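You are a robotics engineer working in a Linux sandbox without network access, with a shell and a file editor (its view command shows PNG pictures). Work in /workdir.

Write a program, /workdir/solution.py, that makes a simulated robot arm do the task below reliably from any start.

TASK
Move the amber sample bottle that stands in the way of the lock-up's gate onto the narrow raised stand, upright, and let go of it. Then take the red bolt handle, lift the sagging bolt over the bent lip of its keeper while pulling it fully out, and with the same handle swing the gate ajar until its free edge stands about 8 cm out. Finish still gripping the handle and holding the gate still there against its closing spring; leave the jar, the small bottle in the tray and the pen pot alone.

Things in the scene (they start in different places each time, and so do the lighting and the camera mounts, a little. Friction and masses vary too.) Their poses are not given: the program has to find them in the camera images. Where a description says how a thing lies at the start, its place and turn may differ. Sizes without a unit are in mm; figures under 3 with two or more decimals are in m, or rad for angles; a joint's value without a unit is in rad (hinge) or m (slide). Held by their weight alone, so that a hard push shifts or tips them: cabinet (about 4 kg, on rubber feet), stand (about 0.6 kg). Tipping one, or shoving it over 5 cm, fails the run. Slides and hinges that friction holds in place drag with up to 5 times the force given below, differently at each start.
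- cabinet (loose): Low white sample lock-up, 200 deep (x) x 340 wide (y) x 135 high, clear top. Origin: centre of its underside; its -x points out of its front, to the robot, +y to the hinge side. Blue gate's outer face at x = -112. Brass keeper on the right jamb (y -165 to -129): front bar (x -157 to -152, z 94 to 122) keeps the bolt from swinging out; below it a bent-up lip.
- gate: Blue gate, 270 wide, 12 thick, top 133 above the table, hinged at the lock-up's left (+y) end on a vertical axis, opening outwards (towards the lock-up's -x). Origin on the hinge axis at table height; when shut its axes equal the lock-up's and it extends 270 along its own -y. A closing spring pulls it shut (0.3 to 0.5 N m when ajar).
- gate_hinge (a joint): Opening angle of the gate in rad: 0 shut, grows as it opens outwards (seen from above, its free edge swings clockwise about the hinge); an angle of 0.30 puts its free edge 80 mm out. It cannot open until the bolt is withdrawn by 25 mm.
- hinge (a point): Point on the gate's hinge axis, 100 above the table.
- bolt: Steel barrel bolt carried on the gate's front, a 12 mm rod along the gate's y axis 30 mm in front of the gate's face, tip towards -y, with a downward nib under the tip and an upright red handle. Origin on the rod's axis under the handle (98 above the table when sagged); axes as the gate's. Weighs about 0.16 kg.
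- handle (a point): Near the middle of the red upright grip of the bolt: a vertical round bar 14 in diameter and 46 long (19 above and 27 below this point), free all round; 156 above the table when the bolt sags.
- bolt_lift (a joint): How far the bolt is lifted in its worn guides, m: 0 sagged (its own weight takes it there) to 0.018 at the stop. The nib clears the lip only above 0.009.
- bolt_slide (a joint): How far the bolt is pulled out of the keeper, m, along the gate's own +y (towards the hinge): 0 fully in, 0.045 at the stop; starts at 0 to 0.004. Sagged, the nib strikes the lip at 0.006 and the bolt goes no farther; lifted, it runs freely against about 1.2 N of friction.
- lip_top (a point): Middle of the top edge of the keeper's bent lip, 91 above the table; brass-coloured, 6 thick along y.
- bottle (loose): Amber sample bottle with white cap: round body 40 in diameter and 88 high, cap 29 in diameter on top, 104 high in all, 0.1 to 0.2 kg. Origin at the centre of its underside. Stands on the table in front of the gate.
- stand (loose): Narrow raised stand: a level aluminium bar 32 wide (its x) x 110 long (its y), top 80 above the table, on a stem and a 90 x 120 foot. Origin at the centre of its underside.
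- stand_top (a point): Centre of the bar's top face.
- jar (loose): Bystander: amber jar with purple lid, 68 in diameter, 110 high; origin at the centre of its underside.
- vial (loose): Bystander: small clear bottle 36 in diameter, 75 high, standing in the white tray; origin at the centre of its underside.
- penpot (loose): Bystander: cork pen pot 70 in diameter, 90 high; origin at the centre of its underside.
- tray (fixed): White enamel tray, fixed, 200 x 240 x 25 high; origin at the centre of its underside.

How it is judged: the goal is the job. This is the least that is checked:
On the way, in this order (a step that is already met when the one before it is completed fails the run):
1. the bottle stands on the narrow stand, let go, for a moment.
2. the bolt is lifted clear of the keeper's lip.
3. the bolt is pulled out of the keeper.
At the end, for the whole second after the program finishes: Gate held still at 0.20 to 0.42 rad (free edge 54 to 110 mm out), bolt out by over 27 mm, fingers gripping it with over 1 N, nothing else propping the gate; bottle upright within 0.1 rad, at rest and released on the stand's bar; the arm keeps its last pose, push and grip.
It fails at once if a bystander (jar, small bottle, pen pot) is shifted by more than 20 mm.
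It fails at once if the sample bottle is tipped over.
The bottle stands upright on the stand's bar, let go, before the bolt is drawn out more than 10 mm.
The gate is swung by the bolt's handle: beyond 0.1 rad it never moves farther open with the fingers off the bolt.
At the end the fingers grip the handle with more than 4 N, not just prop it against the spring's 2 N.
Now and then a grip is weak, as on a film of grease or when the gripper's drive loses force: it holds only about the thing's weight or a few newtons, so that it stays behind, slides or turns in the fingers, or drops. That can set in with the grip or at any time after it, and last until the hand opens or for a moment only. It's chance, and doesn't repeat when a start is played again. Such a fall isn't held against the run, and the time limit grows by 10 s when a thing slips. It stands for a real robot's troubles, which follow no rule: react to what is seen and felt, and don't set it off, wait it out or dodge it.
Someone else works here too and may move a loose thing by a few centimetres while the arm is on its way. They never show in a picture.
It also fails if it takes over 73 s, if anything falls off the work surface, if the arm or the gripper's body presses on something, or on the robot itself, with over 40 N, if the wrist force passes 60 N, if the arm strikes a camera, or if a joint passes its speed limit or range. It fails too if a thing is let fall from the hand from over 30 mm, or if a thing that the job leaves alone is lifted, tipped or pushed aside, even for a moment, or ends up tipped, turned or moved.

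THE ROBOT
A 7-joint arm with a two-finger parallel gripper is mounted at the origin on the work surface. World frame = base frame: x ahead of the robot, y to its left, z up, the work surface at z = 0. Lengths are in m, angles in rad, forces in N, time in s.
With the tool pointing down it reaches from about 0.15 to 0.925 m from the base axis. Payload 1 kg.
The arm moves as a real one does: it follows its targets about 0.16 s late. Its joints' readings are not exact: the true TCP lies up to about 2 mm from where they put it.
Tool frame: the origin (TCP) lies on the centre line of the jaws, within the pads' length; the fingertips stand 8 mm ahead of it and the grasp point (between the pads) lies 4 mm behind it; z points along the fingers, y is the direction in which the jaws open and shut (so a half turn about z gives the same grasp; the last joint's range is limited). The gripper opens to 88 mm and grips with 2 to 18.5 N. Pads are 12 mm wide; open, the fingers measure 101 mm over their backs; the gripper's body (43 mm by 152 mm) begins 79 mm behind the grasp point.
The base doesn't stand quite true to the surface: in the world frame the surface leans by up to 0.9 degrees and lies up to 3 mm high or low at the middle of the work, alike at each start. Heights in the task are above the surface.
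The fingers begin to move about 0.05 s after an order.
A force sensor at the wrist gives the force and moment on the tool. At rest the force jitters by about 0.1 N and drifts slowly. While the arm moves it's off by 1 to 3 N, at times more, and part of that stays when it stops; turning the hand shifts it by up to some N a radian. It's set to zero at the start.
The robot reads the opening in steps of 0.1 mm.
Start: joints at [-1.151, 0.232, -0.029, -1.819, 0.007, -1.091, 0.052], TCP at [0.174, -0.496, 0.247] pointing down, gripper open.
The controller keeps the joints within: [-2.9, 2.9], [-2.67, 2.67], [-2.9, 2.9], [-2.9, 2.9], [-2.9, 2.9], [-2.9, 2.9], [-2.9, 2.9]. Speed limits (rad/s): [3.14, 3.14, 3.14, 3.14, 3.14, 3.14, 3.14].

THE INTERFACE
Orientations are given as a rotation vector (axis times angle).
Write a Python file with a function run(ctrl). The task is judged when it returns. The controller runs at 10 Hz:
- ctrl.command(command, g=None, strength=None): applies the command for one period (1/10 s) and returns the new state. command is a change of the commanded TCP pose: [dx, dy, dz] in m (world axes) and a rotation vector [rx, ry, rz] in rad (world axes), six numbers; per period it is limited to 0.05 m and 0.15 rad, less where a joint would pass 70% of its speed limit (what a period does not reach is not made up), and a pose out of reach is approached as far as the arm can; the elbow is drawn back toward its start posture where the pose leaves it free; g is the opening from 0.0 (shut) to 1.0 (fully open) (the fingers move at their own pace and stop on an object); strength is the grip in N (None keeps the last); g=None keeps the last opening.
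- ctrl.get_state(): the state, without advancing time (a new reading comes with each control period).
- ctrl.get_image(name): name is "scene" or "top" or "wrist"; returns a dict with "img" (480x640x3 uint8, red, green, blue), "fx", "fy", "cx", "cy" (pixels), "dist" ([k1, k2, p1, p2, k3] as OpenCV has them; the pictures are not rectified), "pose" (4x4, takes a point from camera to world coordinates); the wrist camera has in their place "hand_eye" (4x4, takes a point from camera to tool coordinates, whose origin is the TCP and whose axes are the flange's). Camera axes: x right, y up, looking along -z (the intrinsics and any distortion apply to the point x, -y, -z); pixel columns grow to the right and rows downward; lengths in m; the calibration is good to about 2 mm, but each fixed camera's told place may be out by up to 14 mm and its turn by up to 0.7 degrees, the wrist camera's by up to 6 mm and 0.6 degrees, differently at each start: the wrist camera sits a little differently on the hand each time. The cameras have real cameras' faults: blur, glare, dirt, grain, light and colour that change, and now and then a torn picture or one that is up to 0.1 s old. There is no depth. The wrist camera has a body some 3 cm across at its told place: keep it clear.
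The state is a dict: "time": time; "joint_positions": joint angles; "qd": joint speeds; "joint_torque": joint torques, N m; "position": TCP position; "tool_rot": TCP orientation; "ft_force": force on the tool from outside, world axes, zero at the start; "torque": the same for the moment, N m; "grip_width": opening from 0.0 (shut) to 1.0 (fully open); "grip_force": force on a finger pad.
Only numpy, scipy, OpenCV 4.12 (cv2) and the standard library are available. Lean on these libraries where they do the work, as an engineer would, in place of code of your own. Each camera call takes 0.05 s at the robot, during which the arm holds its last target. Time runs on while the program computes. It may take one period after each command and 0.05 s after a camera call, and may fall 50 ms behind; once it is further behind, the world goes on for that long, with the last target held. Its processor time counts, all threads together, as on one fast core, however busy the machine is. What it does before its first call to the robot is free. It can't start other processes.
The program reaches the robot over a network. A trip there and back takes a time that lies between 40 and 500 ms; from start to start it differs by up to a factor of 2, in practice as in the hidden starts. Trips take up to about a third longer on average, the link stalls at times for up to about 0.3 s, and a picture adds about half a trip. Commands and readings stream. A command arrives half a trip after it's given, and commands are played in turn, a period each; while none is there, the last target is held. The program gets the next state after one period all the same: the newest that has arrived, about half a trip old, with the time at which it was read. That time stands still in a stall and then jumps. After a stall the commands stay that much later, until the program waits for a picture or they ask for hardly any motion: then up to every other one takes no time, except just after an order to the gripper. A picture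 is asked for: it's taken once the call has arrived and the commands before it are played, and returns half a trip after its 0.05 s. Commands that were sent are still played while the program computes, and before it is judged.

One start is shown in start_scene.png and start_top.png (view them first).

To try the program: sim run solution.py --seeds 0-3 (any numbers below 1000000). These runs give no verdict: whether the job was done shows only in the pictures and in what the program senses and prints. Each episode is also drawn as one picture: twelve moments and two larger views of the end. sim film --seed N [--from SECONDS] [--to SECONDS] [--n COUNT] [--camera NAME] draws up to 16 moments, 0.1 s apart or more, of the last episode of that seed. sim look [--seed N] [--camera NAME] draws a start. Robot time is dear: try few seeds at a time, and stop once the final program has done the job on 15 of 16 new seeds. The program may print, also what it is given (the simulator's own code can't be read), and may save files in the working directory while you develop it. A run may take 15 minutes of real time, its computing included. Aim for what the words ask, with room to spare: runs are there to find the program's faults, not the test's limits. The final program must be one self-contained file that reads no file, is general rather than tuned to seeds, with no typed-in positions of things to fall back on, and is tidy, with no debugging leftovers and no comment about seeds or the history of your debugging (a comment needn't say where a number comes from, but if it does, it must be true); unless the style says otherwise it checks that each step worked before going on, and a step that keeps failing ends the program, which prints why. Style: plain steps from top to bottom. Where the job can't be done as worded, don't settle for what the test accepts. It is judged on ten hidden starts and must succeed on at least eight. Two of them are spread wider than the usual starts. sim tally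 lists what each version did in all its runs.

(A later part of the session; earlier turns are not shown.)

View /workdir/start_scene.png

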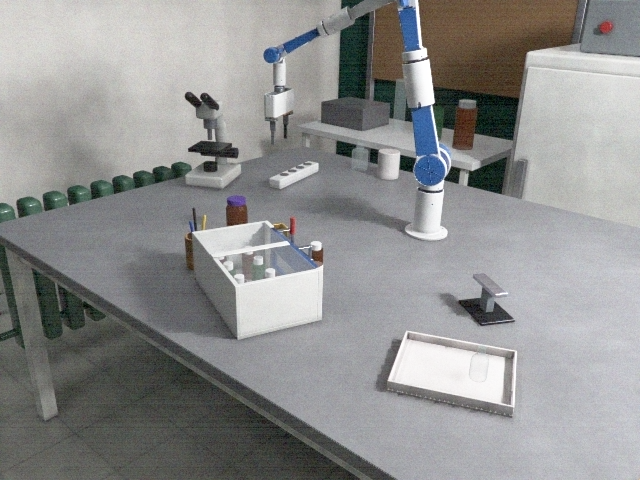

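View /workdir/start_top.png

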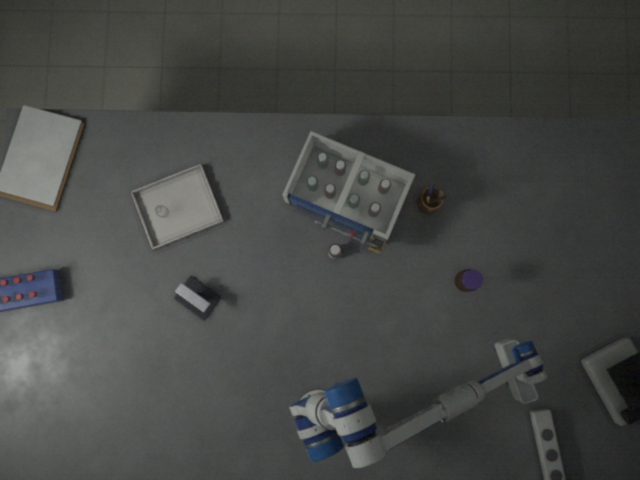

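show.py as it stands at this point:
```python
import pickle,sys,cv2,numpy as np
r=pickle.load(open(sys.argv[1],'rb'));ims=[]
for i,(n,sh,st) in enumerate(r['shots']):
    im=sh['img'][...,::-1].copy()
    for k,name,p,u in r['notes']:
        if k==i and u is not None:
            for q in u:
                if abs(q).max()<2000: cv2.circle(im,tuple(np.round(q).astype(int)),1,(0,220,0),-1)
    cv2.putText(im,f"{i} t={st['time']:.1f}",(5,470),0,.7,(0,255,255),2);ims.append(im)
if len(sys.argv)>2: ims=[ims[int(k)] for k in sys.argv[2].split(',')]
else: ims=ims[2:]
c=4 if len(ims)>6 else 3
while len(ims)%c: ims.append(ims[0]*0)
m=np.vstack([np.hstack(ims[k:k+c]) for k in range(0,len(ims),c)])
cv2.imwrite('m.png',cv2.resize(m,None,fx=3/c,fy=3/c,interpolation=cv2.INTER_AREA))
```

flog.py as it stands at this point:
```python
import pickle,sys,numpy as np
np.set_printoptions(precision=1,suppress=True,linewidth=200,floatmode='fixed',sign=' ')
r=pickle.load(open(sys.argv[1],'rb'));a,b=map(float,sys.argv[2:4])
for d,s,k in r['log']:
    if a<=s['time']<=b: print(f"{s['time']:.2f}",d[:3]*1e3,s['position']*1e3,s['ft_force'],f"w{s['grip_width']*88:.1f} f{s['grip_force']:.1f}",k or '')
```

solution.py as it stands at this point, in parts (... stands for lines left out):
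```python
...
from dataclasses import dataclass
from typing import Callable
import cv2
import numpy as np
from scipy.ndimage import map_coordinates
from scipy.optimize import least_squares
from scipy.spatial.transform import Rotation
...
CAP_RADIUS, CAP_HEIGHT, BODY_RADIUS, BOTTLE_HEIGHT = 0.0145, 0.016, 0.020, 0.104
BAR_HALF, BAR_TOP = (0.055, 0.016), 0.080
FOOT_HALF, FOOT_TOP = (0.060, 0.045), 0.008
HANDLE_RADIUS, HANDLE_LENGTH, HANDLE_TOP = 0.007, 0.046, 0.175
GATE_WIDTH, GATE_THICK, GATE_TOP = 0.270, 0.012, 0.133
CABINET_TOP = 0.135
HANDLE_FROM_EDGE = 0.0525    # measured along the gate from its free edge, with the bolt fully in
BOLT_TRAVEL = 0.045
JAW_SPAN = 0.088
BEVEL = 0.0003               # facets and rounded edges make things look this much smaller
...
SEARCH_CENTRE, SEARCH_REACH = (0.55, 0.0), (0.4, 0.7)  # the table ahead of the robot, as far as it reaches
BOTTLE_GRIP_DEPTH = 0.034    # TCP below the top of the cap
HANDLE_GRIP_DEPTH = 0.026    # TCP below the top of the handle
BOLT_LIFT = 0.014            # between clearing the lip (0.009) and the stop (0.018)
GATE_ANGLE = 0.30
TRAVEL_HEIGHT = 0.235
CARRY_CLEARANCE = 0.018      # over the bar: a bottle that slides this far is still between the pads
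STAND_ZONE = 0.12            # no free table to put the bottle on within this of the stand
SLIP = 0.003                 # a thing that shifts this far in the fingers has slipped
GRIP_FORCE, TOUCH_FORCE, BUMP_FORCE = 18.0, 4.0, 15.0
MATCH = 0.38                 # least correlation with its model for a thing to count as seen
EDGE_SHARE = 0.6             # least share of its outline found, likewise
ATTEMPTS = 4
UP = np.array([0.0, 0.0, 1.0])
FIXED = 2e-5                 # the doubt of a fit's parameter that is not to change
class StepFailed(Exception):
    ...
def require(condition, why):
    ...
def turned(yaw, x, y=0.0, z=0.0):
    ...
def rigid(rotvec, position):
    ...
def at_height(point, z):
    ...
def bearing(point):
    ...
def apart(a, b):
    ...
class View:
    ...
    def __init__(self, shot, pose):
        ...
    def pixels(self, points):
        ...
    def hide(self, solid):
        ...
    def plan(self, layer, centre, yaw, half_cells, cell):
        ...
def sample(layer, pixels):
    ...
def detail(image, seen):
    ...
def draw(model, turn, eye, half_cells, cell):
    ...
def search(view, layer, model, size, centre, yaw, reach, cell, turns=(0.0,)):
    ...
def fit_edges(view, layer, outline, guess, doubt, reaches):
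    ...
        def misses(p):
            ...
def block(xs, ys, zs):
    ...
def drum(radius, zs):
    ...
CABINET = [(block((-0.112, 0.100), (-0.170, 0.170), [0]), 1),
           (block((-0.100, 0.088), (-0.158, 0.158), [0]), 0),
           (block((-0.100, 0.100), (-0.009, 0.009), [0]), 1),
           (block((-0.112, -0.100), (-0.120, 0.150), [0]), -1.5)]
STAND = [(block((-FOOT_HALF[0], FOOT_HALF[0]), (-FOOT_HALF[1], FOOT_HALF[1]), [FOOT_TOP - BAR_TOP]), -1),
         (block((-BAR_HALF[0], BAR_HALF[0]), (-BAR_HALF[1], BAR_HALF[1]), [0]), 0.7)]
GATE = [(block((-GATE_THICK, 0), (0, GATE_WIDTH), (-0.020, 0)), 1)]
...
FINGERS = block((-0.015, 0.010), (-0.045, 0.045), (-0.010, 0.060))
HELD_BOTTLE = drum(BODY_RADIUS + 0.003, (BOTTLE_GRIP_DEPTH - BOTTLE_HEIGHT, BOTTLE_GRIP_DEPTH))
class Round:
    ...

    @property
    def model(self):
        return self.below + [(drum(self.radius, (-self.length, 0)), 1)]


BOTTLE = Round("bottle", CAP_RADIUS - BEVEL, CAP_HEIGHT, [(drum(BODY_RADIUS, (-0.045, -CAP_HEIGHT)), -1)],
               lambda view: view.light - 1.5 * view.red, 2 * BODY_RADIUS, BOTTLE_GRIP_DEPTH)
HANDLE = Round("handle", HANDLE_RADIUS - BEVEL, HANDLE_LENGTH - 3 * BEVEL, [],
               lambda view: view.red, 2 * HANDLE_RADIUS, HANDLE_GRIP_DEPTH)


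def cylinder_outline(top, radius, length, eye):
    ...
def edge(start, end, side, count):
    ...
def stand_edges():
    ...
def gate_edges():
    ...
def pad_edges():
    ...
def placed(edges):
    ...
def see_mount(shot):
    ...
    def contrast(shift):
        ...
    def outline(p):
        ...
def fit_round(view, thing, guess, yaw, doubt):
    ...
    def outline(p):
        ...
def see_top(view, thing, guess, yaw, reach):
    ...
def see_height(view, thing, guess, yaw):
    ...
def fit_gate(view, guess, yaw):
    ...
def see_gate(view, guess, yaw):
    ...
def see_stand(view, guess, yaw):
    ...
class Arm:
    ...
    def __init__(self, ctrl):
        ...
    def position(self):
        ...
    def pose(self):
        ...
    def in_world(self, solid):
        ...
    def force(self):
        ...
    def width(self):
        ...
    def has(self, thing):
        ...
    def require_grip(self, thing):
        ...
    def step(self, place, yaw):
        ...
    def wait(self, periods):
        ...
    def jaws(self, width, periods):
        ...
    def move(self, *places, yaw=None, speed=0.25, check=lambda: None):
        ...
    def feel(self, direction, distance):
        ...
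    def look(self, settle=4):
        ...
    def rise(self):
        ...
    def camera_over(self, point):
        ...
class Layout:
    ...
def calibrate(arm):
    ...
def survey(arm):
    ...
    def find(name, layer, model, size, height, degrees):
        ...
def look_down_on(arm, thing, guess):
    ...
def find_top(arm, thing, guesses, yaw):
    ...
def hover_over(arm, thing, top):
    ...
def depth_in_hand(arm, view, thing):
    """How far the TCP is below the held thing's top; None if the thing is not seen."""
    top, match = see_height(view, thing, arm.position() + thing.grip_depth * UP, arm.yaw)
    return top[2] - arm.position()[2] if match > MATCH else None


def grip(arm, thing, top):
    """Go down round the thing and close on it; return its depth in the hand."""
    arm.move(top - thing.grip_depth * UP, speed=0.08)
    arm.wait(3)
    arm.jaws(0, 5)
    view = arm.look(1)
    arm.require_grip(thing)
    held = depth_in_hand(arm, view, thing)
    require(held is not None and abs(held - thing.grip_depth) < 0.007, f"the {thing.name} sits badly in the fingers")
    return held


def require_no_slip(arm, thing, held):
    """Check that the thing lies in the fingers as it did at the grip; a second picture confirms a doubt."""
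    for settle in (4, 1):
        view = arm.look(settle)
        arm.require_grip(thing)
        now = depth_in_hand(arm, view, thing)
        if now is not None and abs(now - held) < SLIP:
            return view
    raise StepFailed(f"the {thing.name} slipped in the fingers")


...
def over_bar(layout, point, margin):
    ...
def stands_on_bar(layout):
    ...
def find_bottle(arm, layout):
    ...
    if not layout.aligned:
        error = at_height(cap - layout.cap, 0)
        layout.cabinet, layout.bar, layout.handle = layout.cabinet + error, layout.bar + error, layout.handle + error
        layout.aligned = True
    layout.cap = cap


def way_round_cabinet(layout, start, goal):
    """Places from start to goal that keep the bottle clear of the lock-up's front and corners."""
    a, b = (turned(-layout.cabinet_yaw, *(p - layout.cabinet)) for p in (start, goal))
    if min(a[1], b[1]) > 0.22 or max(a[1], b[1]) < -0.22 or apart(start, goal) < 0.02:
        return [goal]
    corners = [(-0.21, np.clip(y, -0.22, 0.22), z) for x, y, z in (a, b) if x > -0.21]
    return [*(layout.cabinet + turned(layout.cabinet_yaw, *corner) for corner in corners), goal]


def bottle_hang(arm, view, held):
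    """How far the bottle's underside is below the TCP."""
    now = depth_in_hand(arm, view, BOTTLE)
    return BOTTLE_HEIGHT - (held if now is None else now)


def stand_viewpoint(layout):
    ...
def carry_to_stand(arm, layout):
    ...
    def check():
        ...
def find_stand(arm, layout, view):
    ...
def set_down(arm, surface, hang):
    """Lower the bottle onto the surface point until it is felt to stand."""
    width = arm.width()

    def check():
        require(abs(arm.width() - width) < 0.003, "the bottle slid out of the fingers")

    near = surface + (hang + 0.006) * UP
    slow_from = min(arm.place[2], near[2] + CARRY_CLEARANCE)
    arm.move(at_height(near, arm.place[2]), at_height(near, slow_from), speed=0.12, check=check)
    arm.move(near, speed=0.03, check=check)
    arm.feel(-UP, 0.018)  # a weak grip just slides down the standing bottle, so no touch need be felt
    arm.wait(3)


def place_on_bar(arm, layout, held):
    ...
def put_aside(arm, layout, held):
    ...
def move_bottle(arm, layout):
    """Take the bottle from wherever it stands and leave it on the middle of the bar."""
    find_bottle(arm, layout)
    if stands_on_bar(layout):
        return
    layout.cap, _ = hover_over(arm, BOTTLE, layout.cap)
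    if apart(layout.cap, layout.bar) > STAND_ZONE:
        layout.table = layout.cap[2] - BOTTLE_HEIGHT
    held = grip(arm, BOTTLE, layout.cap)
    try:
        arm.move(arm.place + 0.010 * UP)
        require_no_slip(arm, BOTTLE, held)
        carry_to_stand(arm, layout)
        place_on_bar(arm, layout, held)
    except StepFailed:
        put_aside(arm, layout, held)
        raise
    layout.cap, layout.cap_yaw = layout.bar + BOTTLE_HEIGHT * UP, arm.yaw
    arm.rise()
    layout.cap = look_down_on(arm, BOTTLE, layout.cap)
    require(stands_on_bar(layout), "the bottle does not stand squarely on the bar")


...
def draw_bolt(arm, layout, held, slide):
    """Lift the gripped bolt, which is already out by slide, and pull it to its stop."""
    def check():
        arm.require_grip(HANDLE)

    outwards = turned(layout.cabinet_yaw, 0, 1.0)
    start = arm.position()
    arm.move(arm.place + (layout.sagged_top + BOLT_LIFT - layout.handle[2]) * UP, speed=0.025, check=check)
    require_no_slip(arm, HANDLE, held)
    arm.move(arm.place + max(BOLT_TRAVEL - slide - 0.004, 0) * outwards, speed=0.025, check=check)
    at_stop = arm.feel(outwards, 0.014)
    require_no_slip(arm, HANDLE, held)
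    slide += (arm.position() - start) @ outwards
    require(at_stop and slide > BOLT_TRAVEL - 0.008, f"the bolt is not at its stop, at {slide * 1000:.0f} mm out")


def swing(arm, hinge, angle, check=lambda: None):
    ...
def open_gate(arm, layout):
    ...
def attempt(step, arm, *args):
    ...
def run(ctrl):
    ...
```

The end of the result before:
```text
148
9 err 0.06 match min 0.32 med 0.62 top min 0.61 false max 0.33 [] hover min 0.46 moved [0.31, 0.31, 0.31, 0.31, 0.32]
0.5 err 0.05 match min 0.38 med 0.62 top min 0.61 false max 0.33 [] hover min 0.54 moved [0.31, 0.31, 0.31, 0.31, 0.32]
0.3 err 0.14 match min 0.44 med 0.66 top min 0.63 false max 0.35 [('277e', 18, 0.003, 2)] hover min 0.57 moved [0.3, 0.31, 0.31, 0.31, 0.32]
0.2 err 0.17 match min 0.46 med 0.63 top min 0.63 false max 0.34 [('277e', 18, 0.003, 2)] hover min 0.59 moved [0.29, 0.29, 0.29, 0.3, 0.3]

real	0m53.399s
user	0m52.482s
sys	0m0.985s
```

```bash
cd /workdir; python3 - <<'E'
s=open('solution.py').read()
def rep(a,b):
    global s
    assert s.count(a)==1,a
    s=s.replace(a,b)
rep("view.light - 1.5 * view.red,","view.light - 2 * np.minimum(view.red, 0.3),")
rep('''    """How far the TCP is below the held thing's top; None if the thing is not seen."""
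    top, match = see_height(view, thing, arm.position() + thing.grip_depth * UP, arm.yaw)
    return top[2] - arm.position()[2] if match > MATCH else None
''','''    """How far the TCP is below the top of the thing that is between the pads."""
    top, _ = see_height(view, thing, arm.position() + thing.grip_depth * UP, arm.yaw)
    return top[2] - arm.position()[2]
''')
rep("held is not None and ","")
rep("""        now = depth_in_hand(arm, view, thing)
        if now is not None and abs(now - held) < SLIP:""","""        if abs(depth_in_hand(arm, view, thing) - held) < SLIP:""")
rep('''    """How far the bottle's underside is below the TCP."""
    now = depth_in_hand(arm, view, BOTTLE)
    return BOTTLE_HEIGHT - (held if now is None else now)''','''    """How far the bottle's underside is below the TCP; since the grip it can only have slid down."""
    return BOTTLE_HEIGHT - min(depth_in_hand(arm, view, BOTTLE), held)''')
rep('''def way_round_cabinet(''','''def turn_to_see_past_handle(arm, layout, view):
    """Turn the hand a little if the bolt's handle would hide the gripped bottle from the wrist camera."""
    handle, match = see_top(view, HANDLE, at_height(layout.handle, layout.table + HANDLE_TOP), arm.yaw, 0.03)
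    if match > MATCH and apart(handle, layout.cap) < 0.08:
        to_camera, to_handle = (bearing(turned(-arm.yaw, *(p - layout.cap))) for p in (view.eye, handle))
        gap = to_camera - to_handle
        arm.move(arm.place, yaw=arm.yaw + np.copysign(max(0.3 - abs(gap), 0), gap))


def way_round_cabinet(''')
rep("    layout.cap, _ = hover_over(arm, BOTTLE, layout.cap)\n","    layout.cap, view = hover_over(arm, BOTTLE, layout.cap)\n")
rep("    held = grip(arm, BOTTLE, layout.cap)\n","    turn_to_see_past_handle(arm, layout, view)\n    held = grip(arm, BOTTLE, layout.cap)\n")
rep("""    if apart(layout.cap, layout.bar) > STAND_ZONE:
        layout.table = layout.cap[2] - BOTTLE_HEIGHT
    turn_to_see_past_handle(arm, layout, view)
""","""    if apart(layout.cap, layout.bar) > STAND_ZONE:
        layout.table = layout.cap[2] - BOTTLE_HEIGHT
        turn_to_see_past_handle(arm, layout, view)
""")
open('solution.py','w').write(s)
E
cat solution.py tail.py > dev.py; sim run dev.py --seeds 16; python3 show.py $(ls -t d/r_* | head -1) 4,5,6
```

View /workdir/m.png

```text
seed 16: ran (34.99 s, 0.78 s of it while the program computed)
  peaks (forces smoothed over 0.04 s; joint_speed as a share of its limit): {'wrist_N': 8.18, 'joint_speed': 0.28}; upsets: ['stand was moved 20 mm at 11.6 s']
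  printed:
      0.0 see_mount          [ 3.1  0.2  3.2  1.5 -0.1 -7.2] s1.00 m0.00 
      3.0 see_top bottle     [481.9 -58.4 104. ] s1.00 m0.86 
      4.4 see_top bottle     [480.5 -58.8 104. ] s1.00 m0.85 
      5.9 see_height bottle  [480.6 -59.2  99.6] s1.00 m0.80 
      5.9 see_top handle     [524.4 -38.2 170.6] s1.00 m0.59 
      7.9 see_height bottle  [480.9 -58.4 100. ] s1.00 m0.73 in hand 34.3
      9.0 see_height bottle  [481.1 -58.5 110.3] s0.96 m0.68 in hand 34.4
     12.7 see_height bottle  [471.3 411.  199.1] s0.46 m0.63 in hand 35.1
     12.7 see_stand          [ 485.3  427.6   78.2 1810.9] s0.90 m0.46 
     13.8 see_height bottle  [490.7 408.1 199.1] s0.46 m0.62 in hand 35.2
     13.8 see_stand          [ 485.5  427.6   76.9 1808.3] s0.93 m0.53 
     16.4 feel True 6.5 [487.2 428.5 146.1]
     16.8 see_stand          [ 485.6  427.7   78.9 1812.7] s0.96 m0.52 
     19.3 see_top bottle     [485.1 428.1 182.9] s1.00 m0.82 
     21.5 see_top handle     [525.9 -38.9 170.6] s1.00 m0.57 
     22.7 see_top handle     [525.2 -38.7 170.6] s1.00 m0.69 
     24.0 see_height handle  [525.  -38.8 171.7] s1.00 m0.60 
     24.0 fit_gate           [584.8 -73.9 129.7 386.6] s1.00 m0.65 
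     26.0 see_height handle  [525.6 -39.  170.3] s1.00 m0.63 in hand 24.8
     27.1 see_height handle  [525.1 -39.1 184. ] s1.00 m0.63 in hand 24.8
     30.4 feel True 4.0 [507.9   0.1 159.8]
     30.8 see_height handle  [508.9   0.2 184.7] s1.00 m0.67 in hand 25.0
    slide0 2.6 end 45.2 lift 14.2
     33.2 see_height handle  [456.5  -1.3 184.4] s1.00 m0.69 in hand 24.9
     33.2 fit_gate           [507.3 -94.5 129.7  89.6] s1.00 m0.00 
    Done: the bottle is on the stand and the gate is held 79 mm ajar.
    d/r_5002a2b4_299.pkl
seed 16 drawn, picture: /workdir/pics/film_32_16.png
1 run
```

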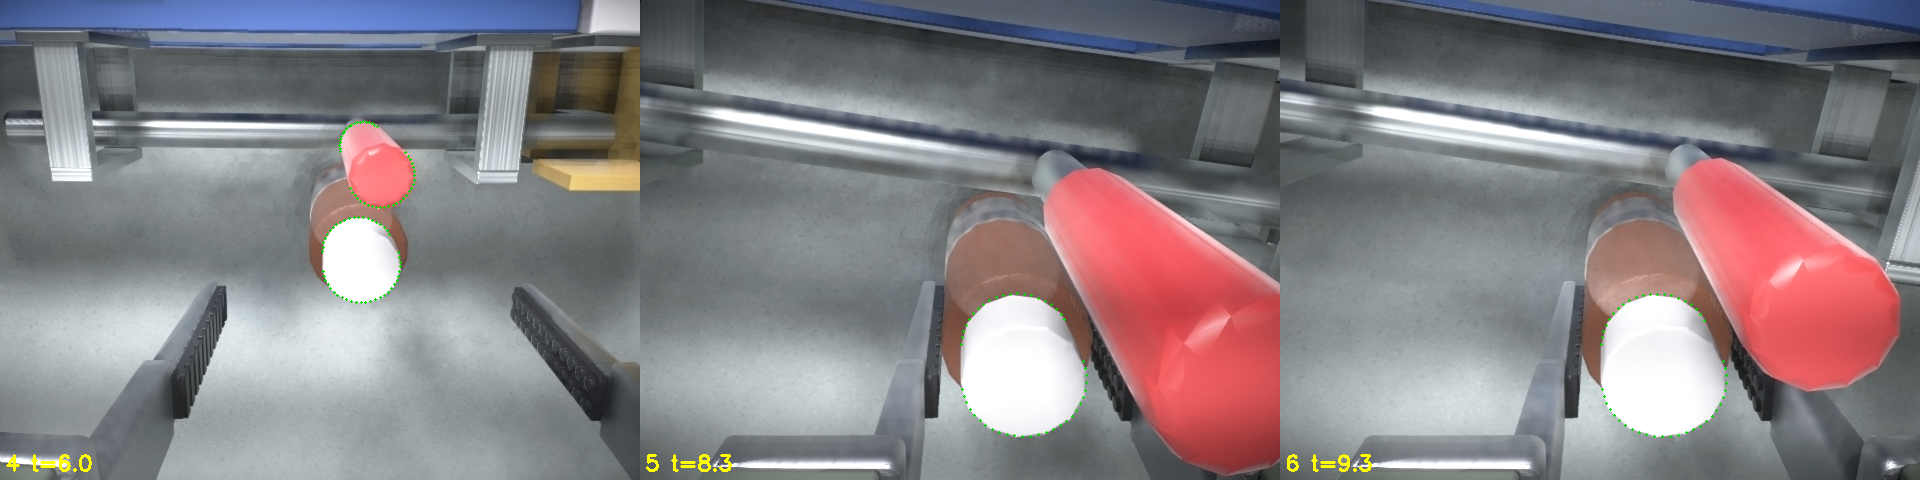

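```bash
cd /workdir; sed -i 's/arm.feel(-UP, 0.018)/arm.feel(-UP, 0.014)/' solution.py; awk 'length>120' solution.py; sim run solution.py --seeds 100-103
```

```text
seed 100: ran (32.78 s, 0.38 s of it while the program computed)
  peaks (forces smoothed over 0.04 s; joint_speed as a share of its limit): {'wrist_N': 8.23, 'joint_speed': 0.24}
  printed:
    Done: the bottle is on the stand and the gate is held 78 mm ajar.
seed 101: ran (44.39 s, 0.42 s of it while the program computed)
  peaks (forces smoothed over 0.04 s; joint_speed as a share of its limit): {'wrist_N': 10.2, 'joint_speed': 0.24}
  printed:
    At 30.5 s, open_gate: the bolt is not at its stop, at 46 mm out
    Done: the bottle is on the stand and the gate is held 79 mm ajar.
seed 102: ran (35.55 s, 0.45 s of it while the program computed)
  peaks (forces smoothed over 0.04 s; joint_speed as a share of its limit): {'wrist_N': 10.05, 'joint_speed': 0.2}; upsets: ['stand was moved 26 mm at 11.3 s']
  printed:
    Done: the bottle is on the stand and the gate is held 80 mm ajar.
seed 103: ran (35.8 s, 0.43 s of it while the program computed)
  peaks (forces smoothed over 0.04 s; joint_speed as a share of its limit): {'wrist_N': 10.31, 'joint_speed': 0.2}; upsets: ['stand was moved 18 mm at 11.6 s']
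  printed:
    Done: the bottle is on the stand and the gate is held 78 mm ajar.
seed 100 drawn, picture: /workdir/pics/film_36_100.png
seed 101 drawn, picture: /workdir/pics/film_36_101.png
seed 102 drawn, picture: /workdir/pics/film_36_102.png
seed 103 drawn, picture: /workdir/pics/film_36_103.png
4 run
```

```bash
cd /workdir; cat solution.py tail.py > dev.py; sim run dev.py --seeds 101 | tail -22; python3 flog.py $(ls -t d/r_* | head -1) 26.5 31
```

View /workdir/pics/film_36_101.png

```text
      7.6 see_height bottle  [525.4 -89.2 100.3] s0.69 m0.66 in hand 34.5
      8.5 see_height bottle  [525.8 -89.3 110.7] s0.71 m0.65 in hand 34.6
     12.1 see_height bottle  [440.8 158.8 193.5] s1.00 m0.83 in hand 29.4
     12.1 see_stand          [ 438.5  176.7   75.8 1793.6] s1.00 m0.72 
     14.9 feel True 7.4 [440.7 177.3 149. ]
     15.2 see_stand          [ 438.6  176.3   75.4 1796. ] s1.00 m0.65 
     17.8 see_top bottle     [437.7 178.6 179.4] s1.00 m0.90 
     19.7 see_top handle     [ 583.  -155.7  170.9] s1.00 m0.67 
     21.0 see_top handle     [ 582.7 -155.2  170.9] s1.00 m0.68 
     22.3 see_height handle  [ 582.2 -155.2  172.6] s1.00 m0.65 
     22.3 fit_gate           [ 627.1 -209.5  130.6   50.6] s1.00 m0.66 
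     24.3 see_height handle  [ 582.8 -155.6  171.5] s1.00 m0.72 in hand 25.2
     25.5 see_height handle  [ 582.3 -155.5  185.4] s1.00 m0.72 in hand 25.3
     29.5 feel True 4.2 [ 579.  -114.1  161.4]
     29.9 see_height handle  [ 580.2 -114.4  185.9] s1.00 m0.73 in hand 25.3
    slide0 3.9 end 45.2 lift 14.3
     32.2 see_height handle  [530.2 -98.8 185.7] s1.00 m0.73 in hand 25.3
     32.2 fit_gate           [ 547.3 -203.3  130.6 -246.7] s1.00 m0.00 
    Done: the bottle is on the stand and the gate is held 79 mm ajar.
    d/r_9f44a718_291.pkl
seed 101 drawn, picture: /workdir/pics/film_37_101.png
1 run
26.56 [-0.2  3.8  0.0] [ 581.2 -146.2  161.3] [ 1.3 -6.7 -1.6] w13.5 f18.0 
26.67 [-0.2  3.5  0.0] [ 581.0 -142.1  161.4] [ 1.1 -6.5 -2.4] w13.5 f18.0 
26.77 [-0.2  3.1  0.0] [ 580.8 -138.3  161.3] [ 1.0 -7.0 -1.3] w13.5 f18.0 
26.85 [-0.1  2.6  0.0] [ 580.6 -135.3  161.3] [ 0.3 -7.3 -1.9] w13.5 f18.0 
26.96 [-0.1  1.9  0.0] [ 580.5 -131.8  161.3] [ 0.1 -7.4 -0.9] w13.5 f18.0 
27.07 [-0.1  1.2  0.0] [ 580.4 -128.8  161.3] [ 1.2 -6.6 -1.9] w13.5 f18.0 
27.16 [-0.0  0.4  0.0] [ 580.3 -126.8  161.4] [ 0.3 -6.9 -1.8] w13.5 f18.0 
27.27 [ 0.0  0.0  0.0] [ 580.2 -125.2  161.4] [ 1.2 -6.6 -1.4] w13.5 f18.0 
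27.36 [ 0.0  0.0  0.0] [ 580.2 -124.5  161.4] [ 0.8 -7.1 -1.6] w13.5 f18.0 
27.46 [ 0.0  0.0  0.0] [ 580.2 -124.2  161.4] [ 0.9 -6.7 -1.4] w13.5 f18.0 
27.56 [-0.0  0.8  0.0] [ 580.2 -124.2  161.3] [ 0.6 -6.8 -1.6] w13.5 f18.0 
27.67 [-0.0  0.8  0.0] [ 580.2 -124.1  161.3] [ 0.6 -6.9 -1.7] w13.5 f18.0 
27.77 [-0.0  0.8  0.0] [ 580.1 -123.6  161.4] [ 0.9 -7.1 -1.2] w13.5 f18.0 
27.85 [-0.0  0.8  0.0] [ 580.1 -123.1  161.4] [ 1.1 -7.1 -1.5] w13.5 f18.0 
27.96 [-0.0  0.8  0.0] [ 580.1 -122.3  161.4] [ 0.9 -7.3 -1.7] w13.5 f18.0 
28.06 [-0.0  0.8  0.0] [ 580.0 -121.3  161.4] [ 0.8 -7.1 -1.6] w13.5 f18.0 
28.07 [-0.0  0.8  0.0] [ 580.0 -121.2  161.3] [ 0.5 -7.1 -1.6] w13.5 f18.0 
28.26 [-0.0  0.8  0.0] [ 580.0 -119.8  161.4] [ 0.7 -7.3 -1.5] w13.5 f18.0 
28.37 [-0.0  0.8  0.0] [ 580.0 -119.3  161.4] [ 0.7 -6.7 -1.6] w13.5 f18.0 
28.47 [-0.0  0.8  0.0] [ 579.9 -118.8  161.4] [ 0.8 -6.9 -1.1] w13.5 f18.0 
28.56 [-0.0  0.8  0.0] [ 579.9 -118.1  161.4] [ 0.8 -7.0 -1.8] w13.5 f18.0 
28.67 [-0.0  0.8  0.0] [ 579.9 -117.3  161.4] [ 1.2 -6.9 -1.9] w13.5 f18.0 
28.76 [-0.0  0.8  0.0] [ 579.8 -116.6  161.4] [ 1.0 -7.4 -1.6] w13.5 f18.0 
28.85 [-0.0  0.8  0.0] [ 579.8 -115.8  161.4] [ 0.3 -7.1 -1.6] w13.5 f18.0 
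28.90 [-0.0  0.8  0.0] [ 579.8 -115.3  161.4] [ 1.1 -6.9 -1.6] w13.5 f18.0 
28.90 [-0.0  0.8  0.0] [ 579.8 -115.3  161.4] [ 1.1 -6.9 -1.6] w13.5 f18.0 
29.17 [-0.0  0.8  0.0] [ 579.6 -114.2  161.4] [ 0.9 -9.0 -1.8] w13.5 f18.0 
29.26 [ 0.0  0.0  0.0] [ 579.4 -114.2  161.4] [  0.2 -10.2  -1.9] w13.5 f18.0 
29.35 [ 0.0  0.0  0.0] [ 579.2 -114.1  161.4] [  0.3 -11.0  -2.0] w13.5 f18.0 
29.46 [ 0.5 -9.5  0.0] [ 579.0 -114.1  161.4] [  0.0 -11.4  -2.0] w13.5 f18.0 
29.56 [ 0.0  0.0  0.0] [ 579.0 -114.1  161.4] [ 0.1 -9.4 -1.8] w13.5 f18.0 
29.67 [ 0.0  0.0  0.0] [ 579.5 -114.3  161.5] [ 1.2 -4.2 -1.8] w13.5 f18.0 
29.76 [ 0.0  0.0  0.0] [ 580.1 -114.4  161.6] [ 1.1 -4.3 -1.2] w13.5 f18.0 
29.87 [ 0.0  0.0  0.0] [ 580.2 -114.4  161.1] [ 0.9 -4.6 -1.6] w13.5 f18.0 
30.12 [-0.4  0.1  0.0] [ 580.2 -114.4  160.4] [ 0.5 -4.9 -1.5] w13.5 f18.0 
30.23 [-1.2  0.2  0.0] [ 580.2 -114.4  160.3] [ 0.3 -4.8 -1.6] w13.5 f18.0 
30.33 [-1.9  0.3  0.0] [ 580.2 -114.4  160.3] [ 0.6 -5.3 -1.4] w13.5 f18.0 
30.43 [-2.6  0.5  0.0] [ 580.1 -114.4  160.1] [ 1.5 -5.8 -2.1] w13.5 f18.0 
30.53 [-3.2  0.6  0.0] [ 578.2 -114.1  159.8] [ 1.0 -5.2 -2.1] w13.5 f18.0 
30.62 [-3.7  0.8  0.0] [ 575.5 -113.6  159.8] [ 1.4 -4.4 -1.2] w13.5 f18.0 
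30.62 [-4.1  1.0  0.0] [ 575.5 -113.6  159.8] [ 1.4 -4.4 -1.2] w13.5 f18.0 
30.83 [-4.3  1.2  0.0] [ 569.0 -112.3  160.2] [ 1.4 -5.1 -1.8] w13.5 f18.0 
30.93 [-4.4  1.3  0.0] [ 567.5 -112.0  160.4] [ 1.6 -6.0 -1.3] w13.5 f18.0
```

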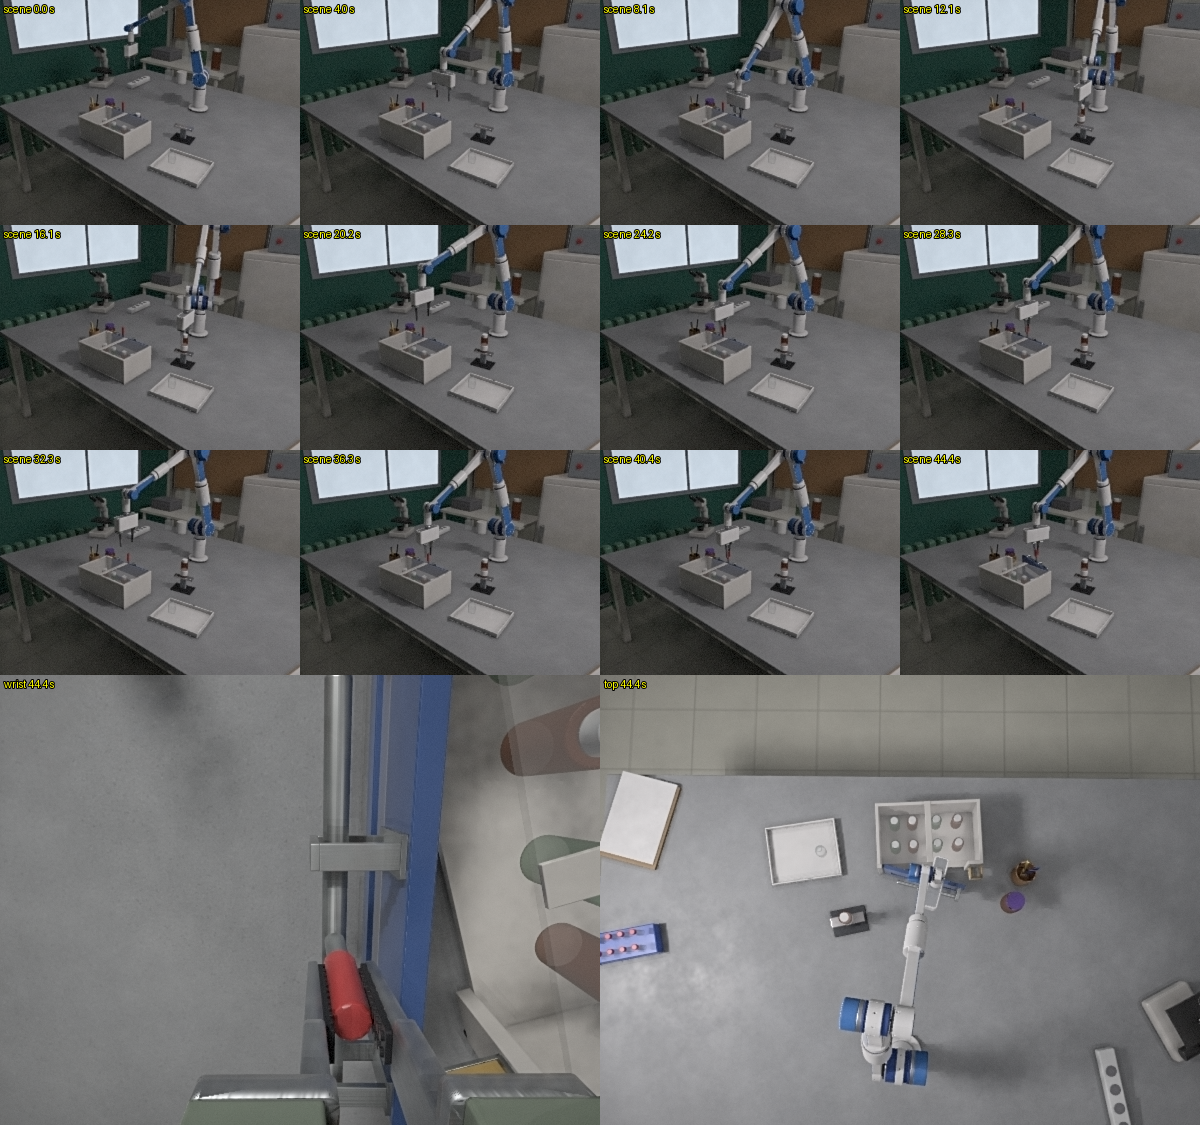

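```bash
cd /workdir; sed -i 's/    at_stop = arm.feel(outwards, 0.014)/    at_stop = arm.feel(outwards, 0.022)  # the arm gives by some mm when the bolt is stiff/' solution.py; sim run solution.py --seeds 200-203 | grep -v -e printed: ; sim run solution.py --seeds 204-207 | grep -v printed:
```

```text
seed 200: ran (33.43 s, 0.3 s of it while the program computed)
  peaks (forces smoothed over 0.04 s; joint_speed as a share of its limit): {'wrist_N': 8.0, 'joint_speed': 0.22}
    Done: the bottle is on the stand and the gate is held 78 mm ajar.
seed 201: ran (32.87 s, 0.28 s of it while the program computed)
  peaks (forces smoothed over 0.04 s; joint_speed as a share of its limit): {'wrist_N': 7.61, 'joint_speed': 0.32}
    Done: the bottle is on the stand and the gate is held 78 mm ajar.
seed 202: ran (33.83 s, 0.3 s of it while the program computed)
  peaks (forces smoothed over 0.04 s; joint_speed as a share of its limit): {'wrist_N': 9.79, 'joint_speed': 0.25}
    Done: the bottle is on the stand and the gate is held 76 mm ajar.
seed 203: ran (33.77 s, 0.37 s of it while the program computed)
  peaks (forces smoothed over 0.04 s; joint_speed as a share of its limit): {'wrist_N': 8.56, 'joint_speed': 0.44}; upsets: ['stand was moved 23 mm at 10.6 s']
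    Done: the bottle is on the stand and the gate is held 78 mm ajar.
seed 200 drawn, picture: /workdir/pics/film_41_200.png
seed 201 drawn, picture: /workdir/pics/film_41_201.png
seed 202 drawn, picture: /workdir/pics/film_41_202.png
seed 203 drawn, picture: /workdir/pics/film_41_203.png
4 run
seed 204: ran (33.79 s, 0.33 s of it while the program computed)
  peaks (forces smoothed over 0.04 s; joint_speed as a share of its limit): {'wrist_N': 9.81, 'joint_speed': 0.44}
    Done: the bottle is on the stand and the gate is held 79 mm ajar.
seed 205: ran (45.28 s, 0.37 s of it while the program computed)
  peaks (forces smoothed over 0.04 s; joint_speed as a share of its limit): {'wrist_N': 9.9, 'joint_speed': 0.23}; upsets: ['stand was moved 21 mm at 21.9 s']
    At 11.5 s, move_bottle: the grip on the bottle is weak
    Done: the bottle is on the stand and the gate is held 79 mm ajar.
seed 206: ran (38.22 s, 0.42 s of it while the program computed)
  peaks (forces smoothed over 0.04 s; joint_speed as a share of its limit): {'wrist_N': 10.84, 'joint_speed': 0.46}; upsets: ['stand was moved 22 mm at 11.0 s']
    Done: the bottle is on the stand and the gate is held 79 mm ajar.
seed 207: ran (36.79 s, 0.44 s of it while the program computed)
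  peaks (forces smoothed over 0.04 s; joint_speed as a share of its limit): {'wrist_N': 11.02, 'joint_speed': 0.22}; upsets: ['stand was moved 16 mm at 11.1 s']
    Done: the bottle is on the stand and the gate is held 79 mm ajar.
seed 204 drawn, picture: /workdir/pics/film_45_204.png
seed 205 drawn, picture: /workdir/pics/film_45_205.png
seed 206 drawn, picture: /workdir/pics/film_45_206.png
seed 207 drawn, picture: /workdir/pics/film_45_207.png
4 run
```

```bash
cd /workdir; sim run solution.py --seeds 208-211 | grep -v -e printed: -e drawn; sim run solution.py --seeds 212-215 | grep -v -e printed: -e drawn; python3 - <<'E'
import cv2,glob,numpy as np,os
for name,rng in (('m.png',range(200,208)),('m2.png',range(208,216))):
    ims=[]
    for s in rng:
        f=max(glob.glob(f'pics/film_*_{s}.png'),key=os.path.getmtime);im=cv2.imread(f)
        t=cv2.resize(im[740:1000,720:1120],None,fx=1.2,fy=1.2,interpolation=cv2.INTER_CUBIC)
        sc=cv2.resize(im[490:660,950:1200],(480,326),interpolation=cv2.INTER_CUBIC)
        x=np.vstack([t,sc]);x=np.uint8(np.clip(x*(120/np.median(x)),0,255));cv2.putText(x,str(s),(5,25),0,.9,(0,255,255),2);ims.append(x)
    cv2.imwrite(name,np.vstack([np.hstack(ims[:4]),np.hstack(ims[4:])]))
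E
```

View /workdir/m.png

View /workdir/m2.png

```text
seed 208: ran (35.17 s, 0.28 s of it while the program computed)
  peaks (forces smoothed over 0.04 s; joint_speed as a share of its limit): {'wrist_N': 12.2, 'joint_speed': 0.24}
    Done: the bottle is on the stand and the gate is held 79 mm ajar.
seed 209: ran (35.32 s, 0.26 s of it while the program computed)
  peaks (forces smoothed over 0.04 s; joint_speed as a share of its limit): {'wrist_N': 9.99, 'joint_speed': 0.44}
    Done: the bottle is on the stand and the gate is held 80 mm ajar.
seed 210: ran (37.42 s, 0.38 s of it while the program computed)
  peaks (forces smoothed over 0.04 s; joint_speed as a share of its limit): {'wrist_N': 8.35, 'joint_speed': 0.53}; upsets: ['stand was moved 23 mm at 11.4 s']
    Done: the bottle is on the stand and the gate is held 80 mm ajar.
seed 211: ran (34.58 s, 0.37 s of it while the program computed)
  peaks (forces smoothed over 0.04 s; joint_speed as a share of its limit): {'wrist_N': 9.42, 'joint_speed': 0.39}; upsets: ['stand was moved 22 mm at 10.9 s']
    Done: the bottle is on the stand and the gate is held 79 mm ajar.
4 run
seed 212: ran (34.36 s, 0.32 s of it while the program computed)
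  peaks (forces smoothed over 0.04 s; joint_speed as a share of its limit): {'wrist_N': 11.66, 'joint_speed': 0.24}
    Done: the bottle is on the stand and the gate is held 78 mm ajar.
seed 213: ran (34.47 s, 0.41 s of it while the program computed)
  peaks (forces smoothed over 0.04 s; joint_speed as a share of its limit): {'wrist_N': 11.3, 'joint_speed': 0.25}
    Done: the bottle is on the stand and the gate is held 77 mm ajar.
seed 214: ran (34.26 s, 0.47 s of it while the program computed)
  peaks (forces smoothed over 0.04 s; joint_speed as a share of its limit): {'wrist_N': 9.63, 'joint_speed': 0.45}; upsets: ['stand was moved 24 mm at 10.5 s']
    Done: the bottle is on the stand and the gate is held 76 mm ajar.
seed 215: ran (36.43 s, 0.47 s of it while the program computed)
  peaks (forces smoothed over 0.04 s; joint_speed as a share of its limit): {'wrist_N': 11.57, 'joint_speed': 0.48}; upsets: ['stand was moved 25 mm at 11.3 s']
    Done: the bottle is on the stand and the gate is held 80 mm ajar.
4 run
```

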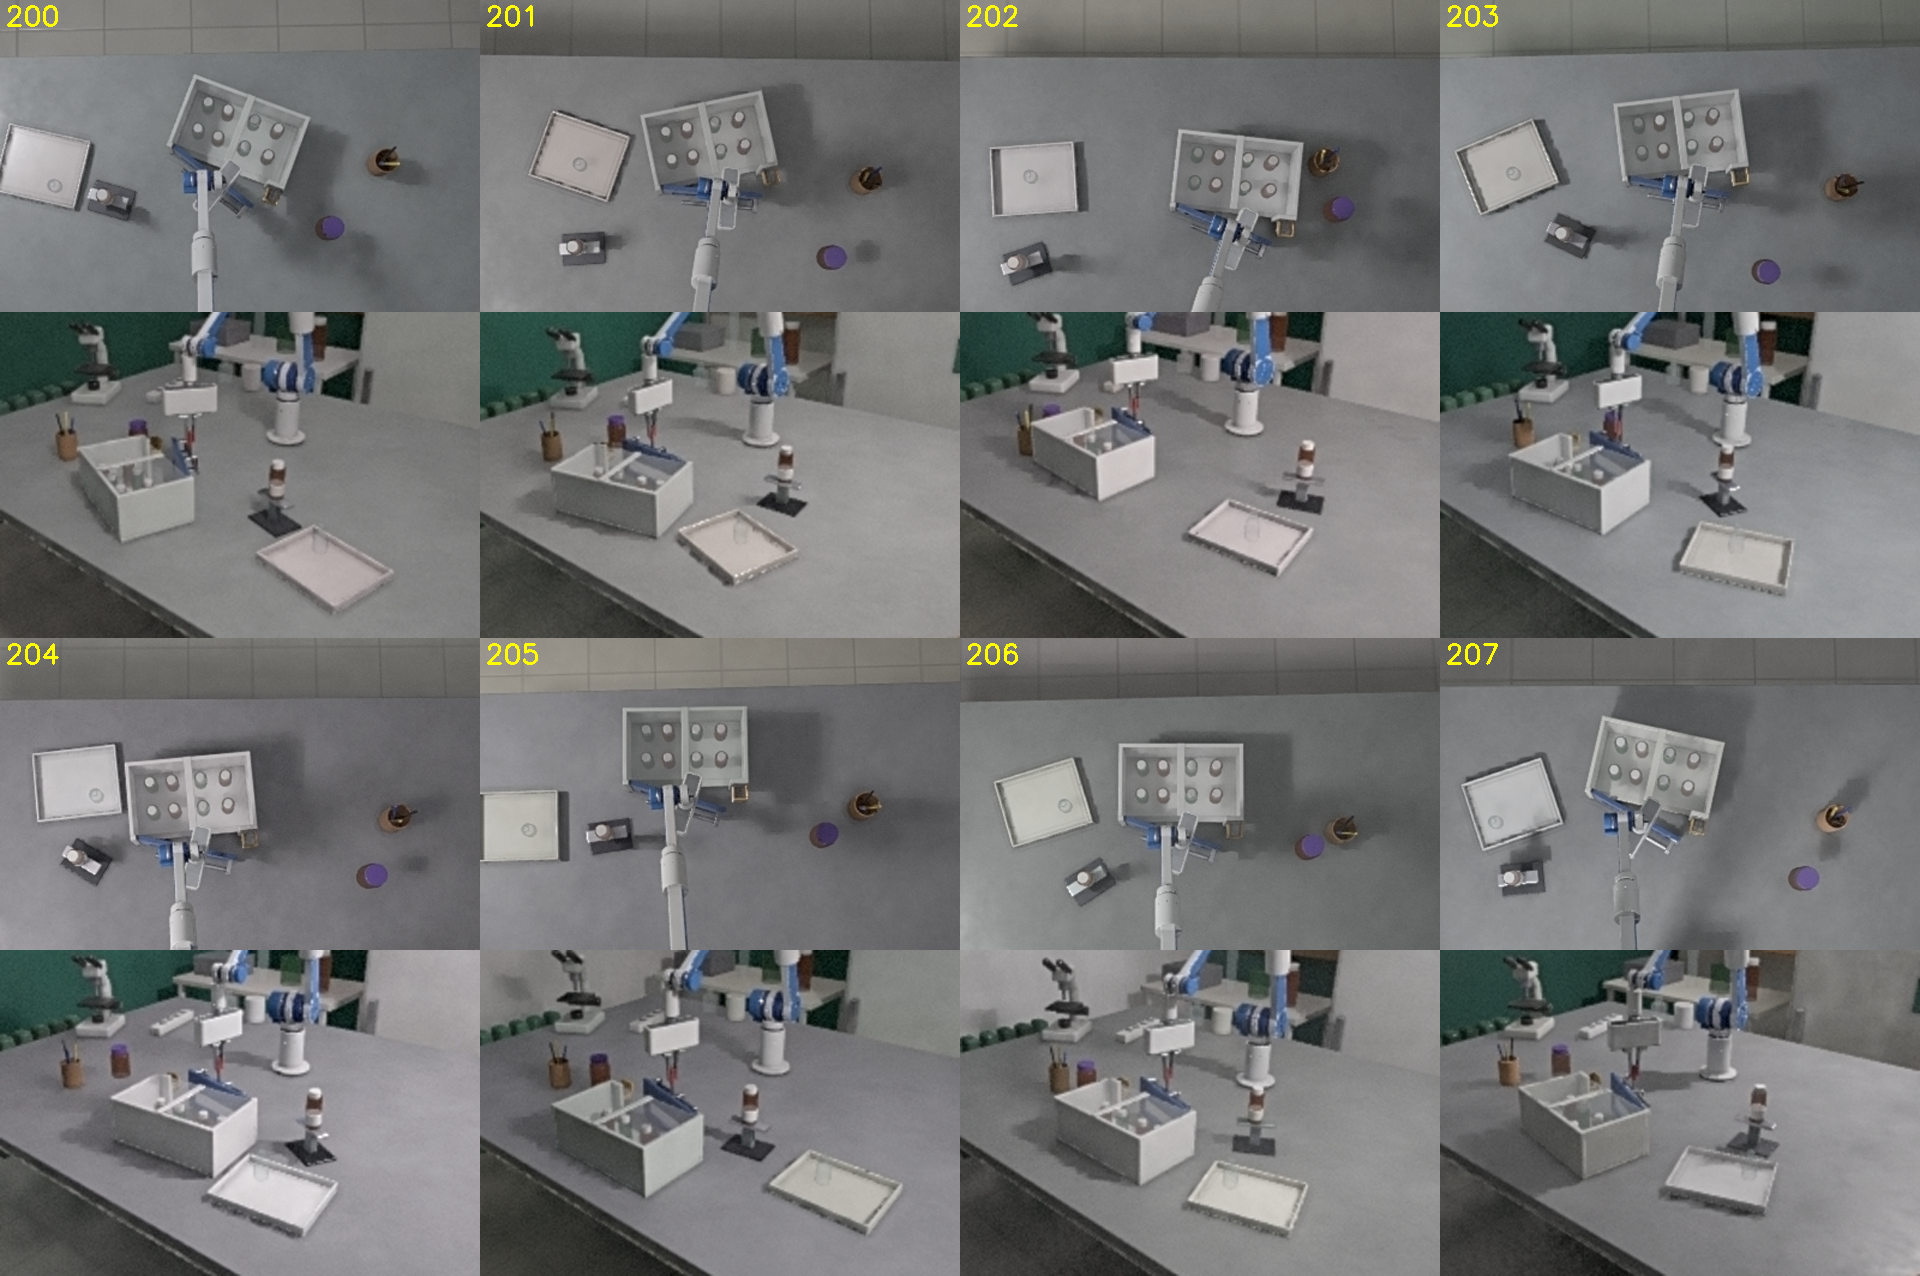

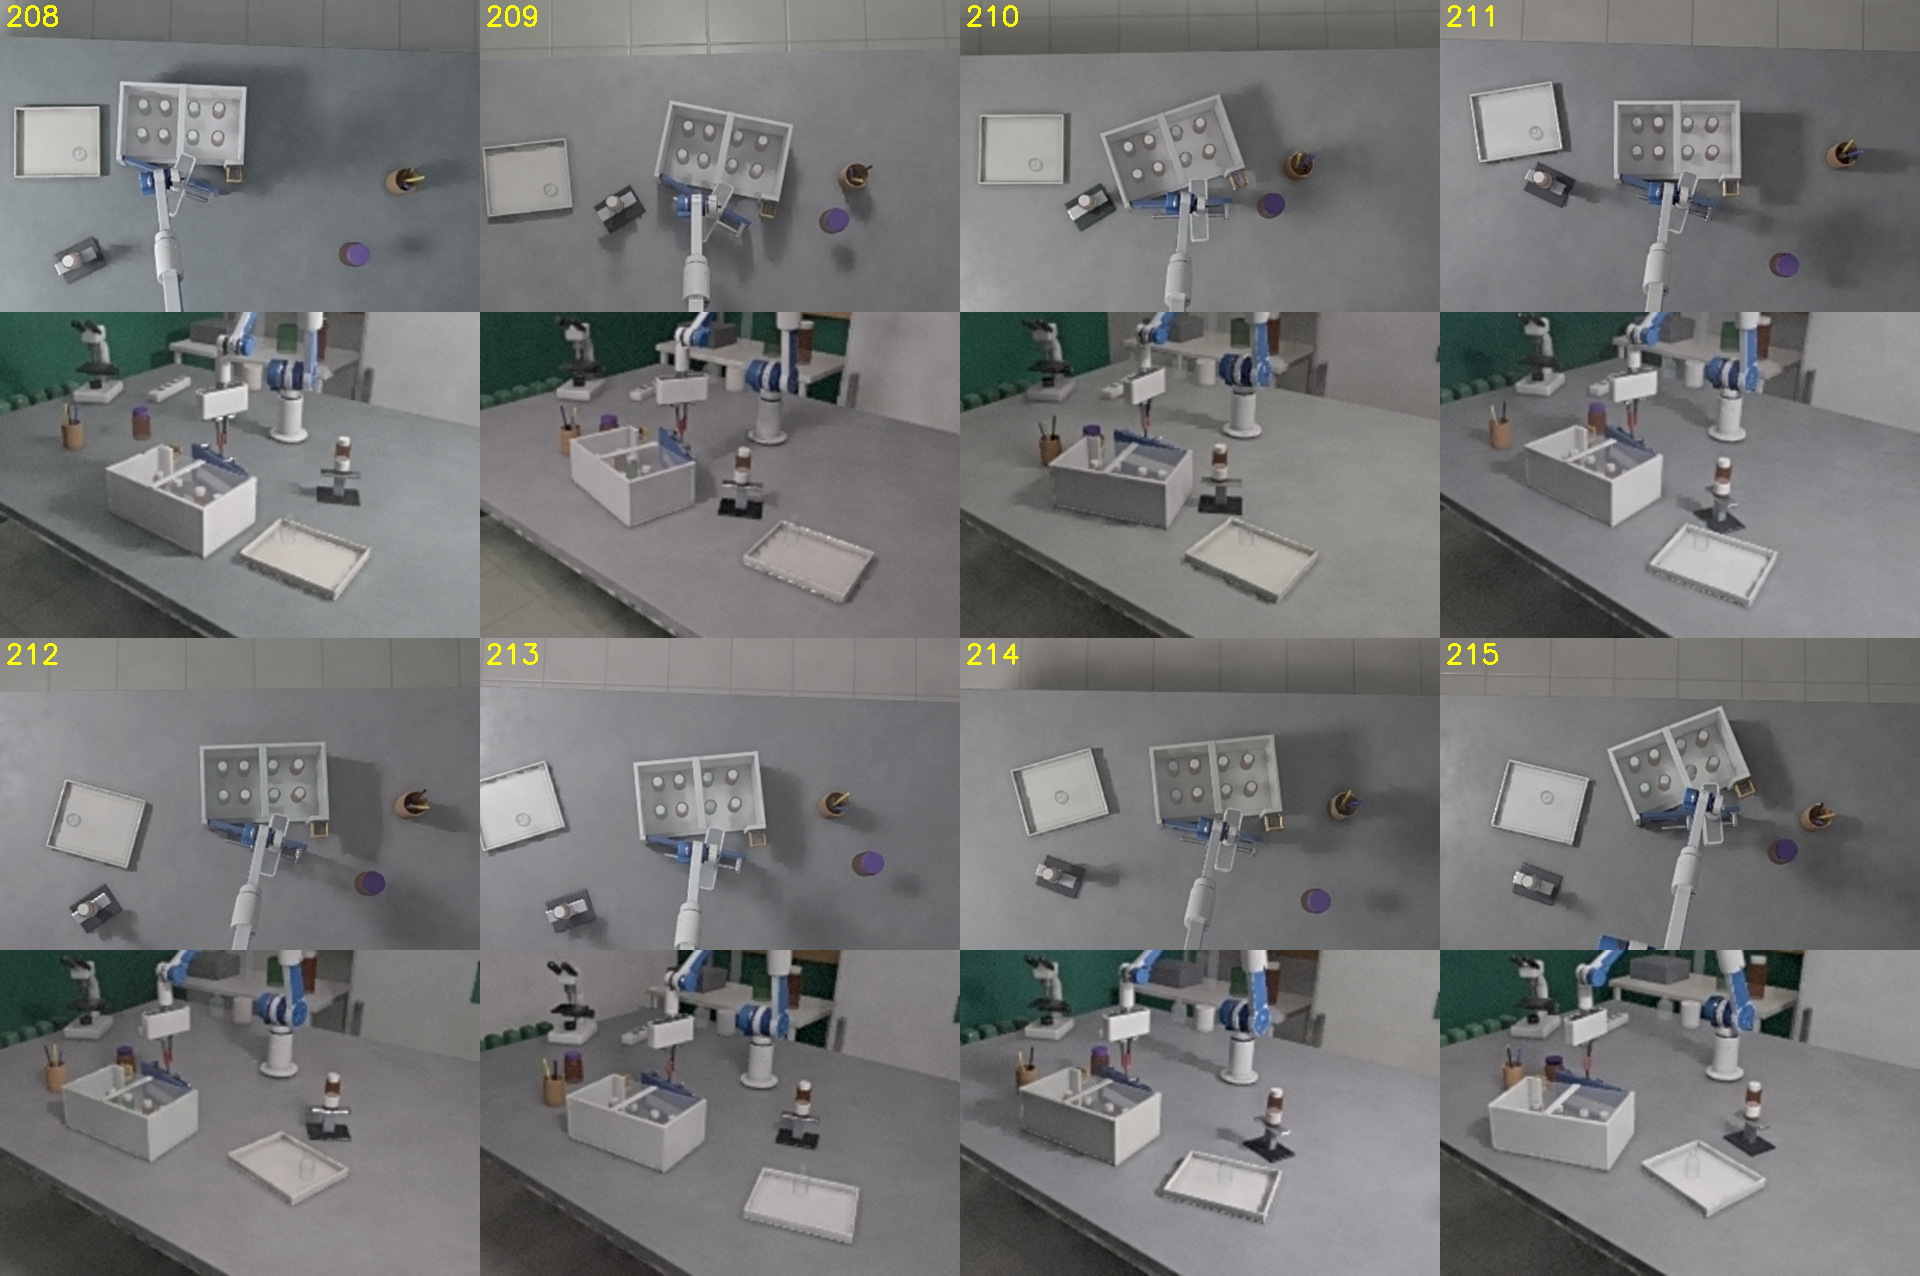

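```bash
cd /workdir; sim tally solution.py | tail -25; grep -n -i -E "debug|seed|pickle|open\(|todo" solution.py; wc -l solution.py; mkdir -p scratch; mv probe*.py t[0-9].py off*.py dev*.py tail.py inj.py v.py vis*.py show.py flog.py crop.py m*.png d scratch/; rm -rf __pycache__; ls
```

```text
versions 1-4: 15 runs
version 5, dev.py: 3 runs, on seeds 0,9-10; peak wrist force 11 N, highest fall 0 mm, largest shift of a thing to be left alone 0 mm
version 6, dev.py: 6 runs, on seeds 2-7; peak wrist force 13 N, highest fall 3 mm, largest shift of a thing to be left alone 0 mm
version 7, dev1.py: 1 runs, on seeds 8; peak wrist force 11 N, highest fall 0 mm, largest shift of a thing to be left alone 0 mm
version 8, dev2.py: 1 runs, on seeds 11; peak wrist force 1 N, highest fall 80 mm, largest shift of a thing to be left alone 0 mm
version 9, dev1.py: 1 runs, on seeds 12; peak wrist force 2 N, highest fall 72 mm, largest shift of a thing to be left alone 0 mm
version 10, dev2.py: 1 runs, on seeds 13; peak wrist force 11 N, highest fall 0 mm, largest shift of a thing to be left alone 0 mm
version 11, dev1.py: 1 runs, on seeds 14; peak wrist force 8 N, highest fall 5 mm, largest shift of a thing to be left alone 0 mm
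version 12, dev.py: 2 runs, on seeds 15-16; peak wrist force 10 N, highest fall 0 mm, largest shift of a thing to be left alone 0 mm
version 13, dev.py: 1 runs, on seeds 16; peak wrist force 8 N, highest fall 0 mm, largest shift of a thing to be left alone 0 mm
version 14, solution.py: 4 runs, on seeds 100-103; peak wrist force 10 N, highest fall 0 mm, largest shift of a thing to be left alone 0 mm
version 15, dev.py: 1 runs, on seeds 101; peak wrist force 10 N, highest fall 0 mm, largest shift of a thing to be left alone 0 mm
version 16, solution.py as it stands: 16 runs, on seeds 200-215; peak wrist force 12 N, highest fall 0 mm, largest shift of a thing to be left alone 0 mm
784 solution.py
pics
scratch
solution.py
start_scene.png
start_top.png
```

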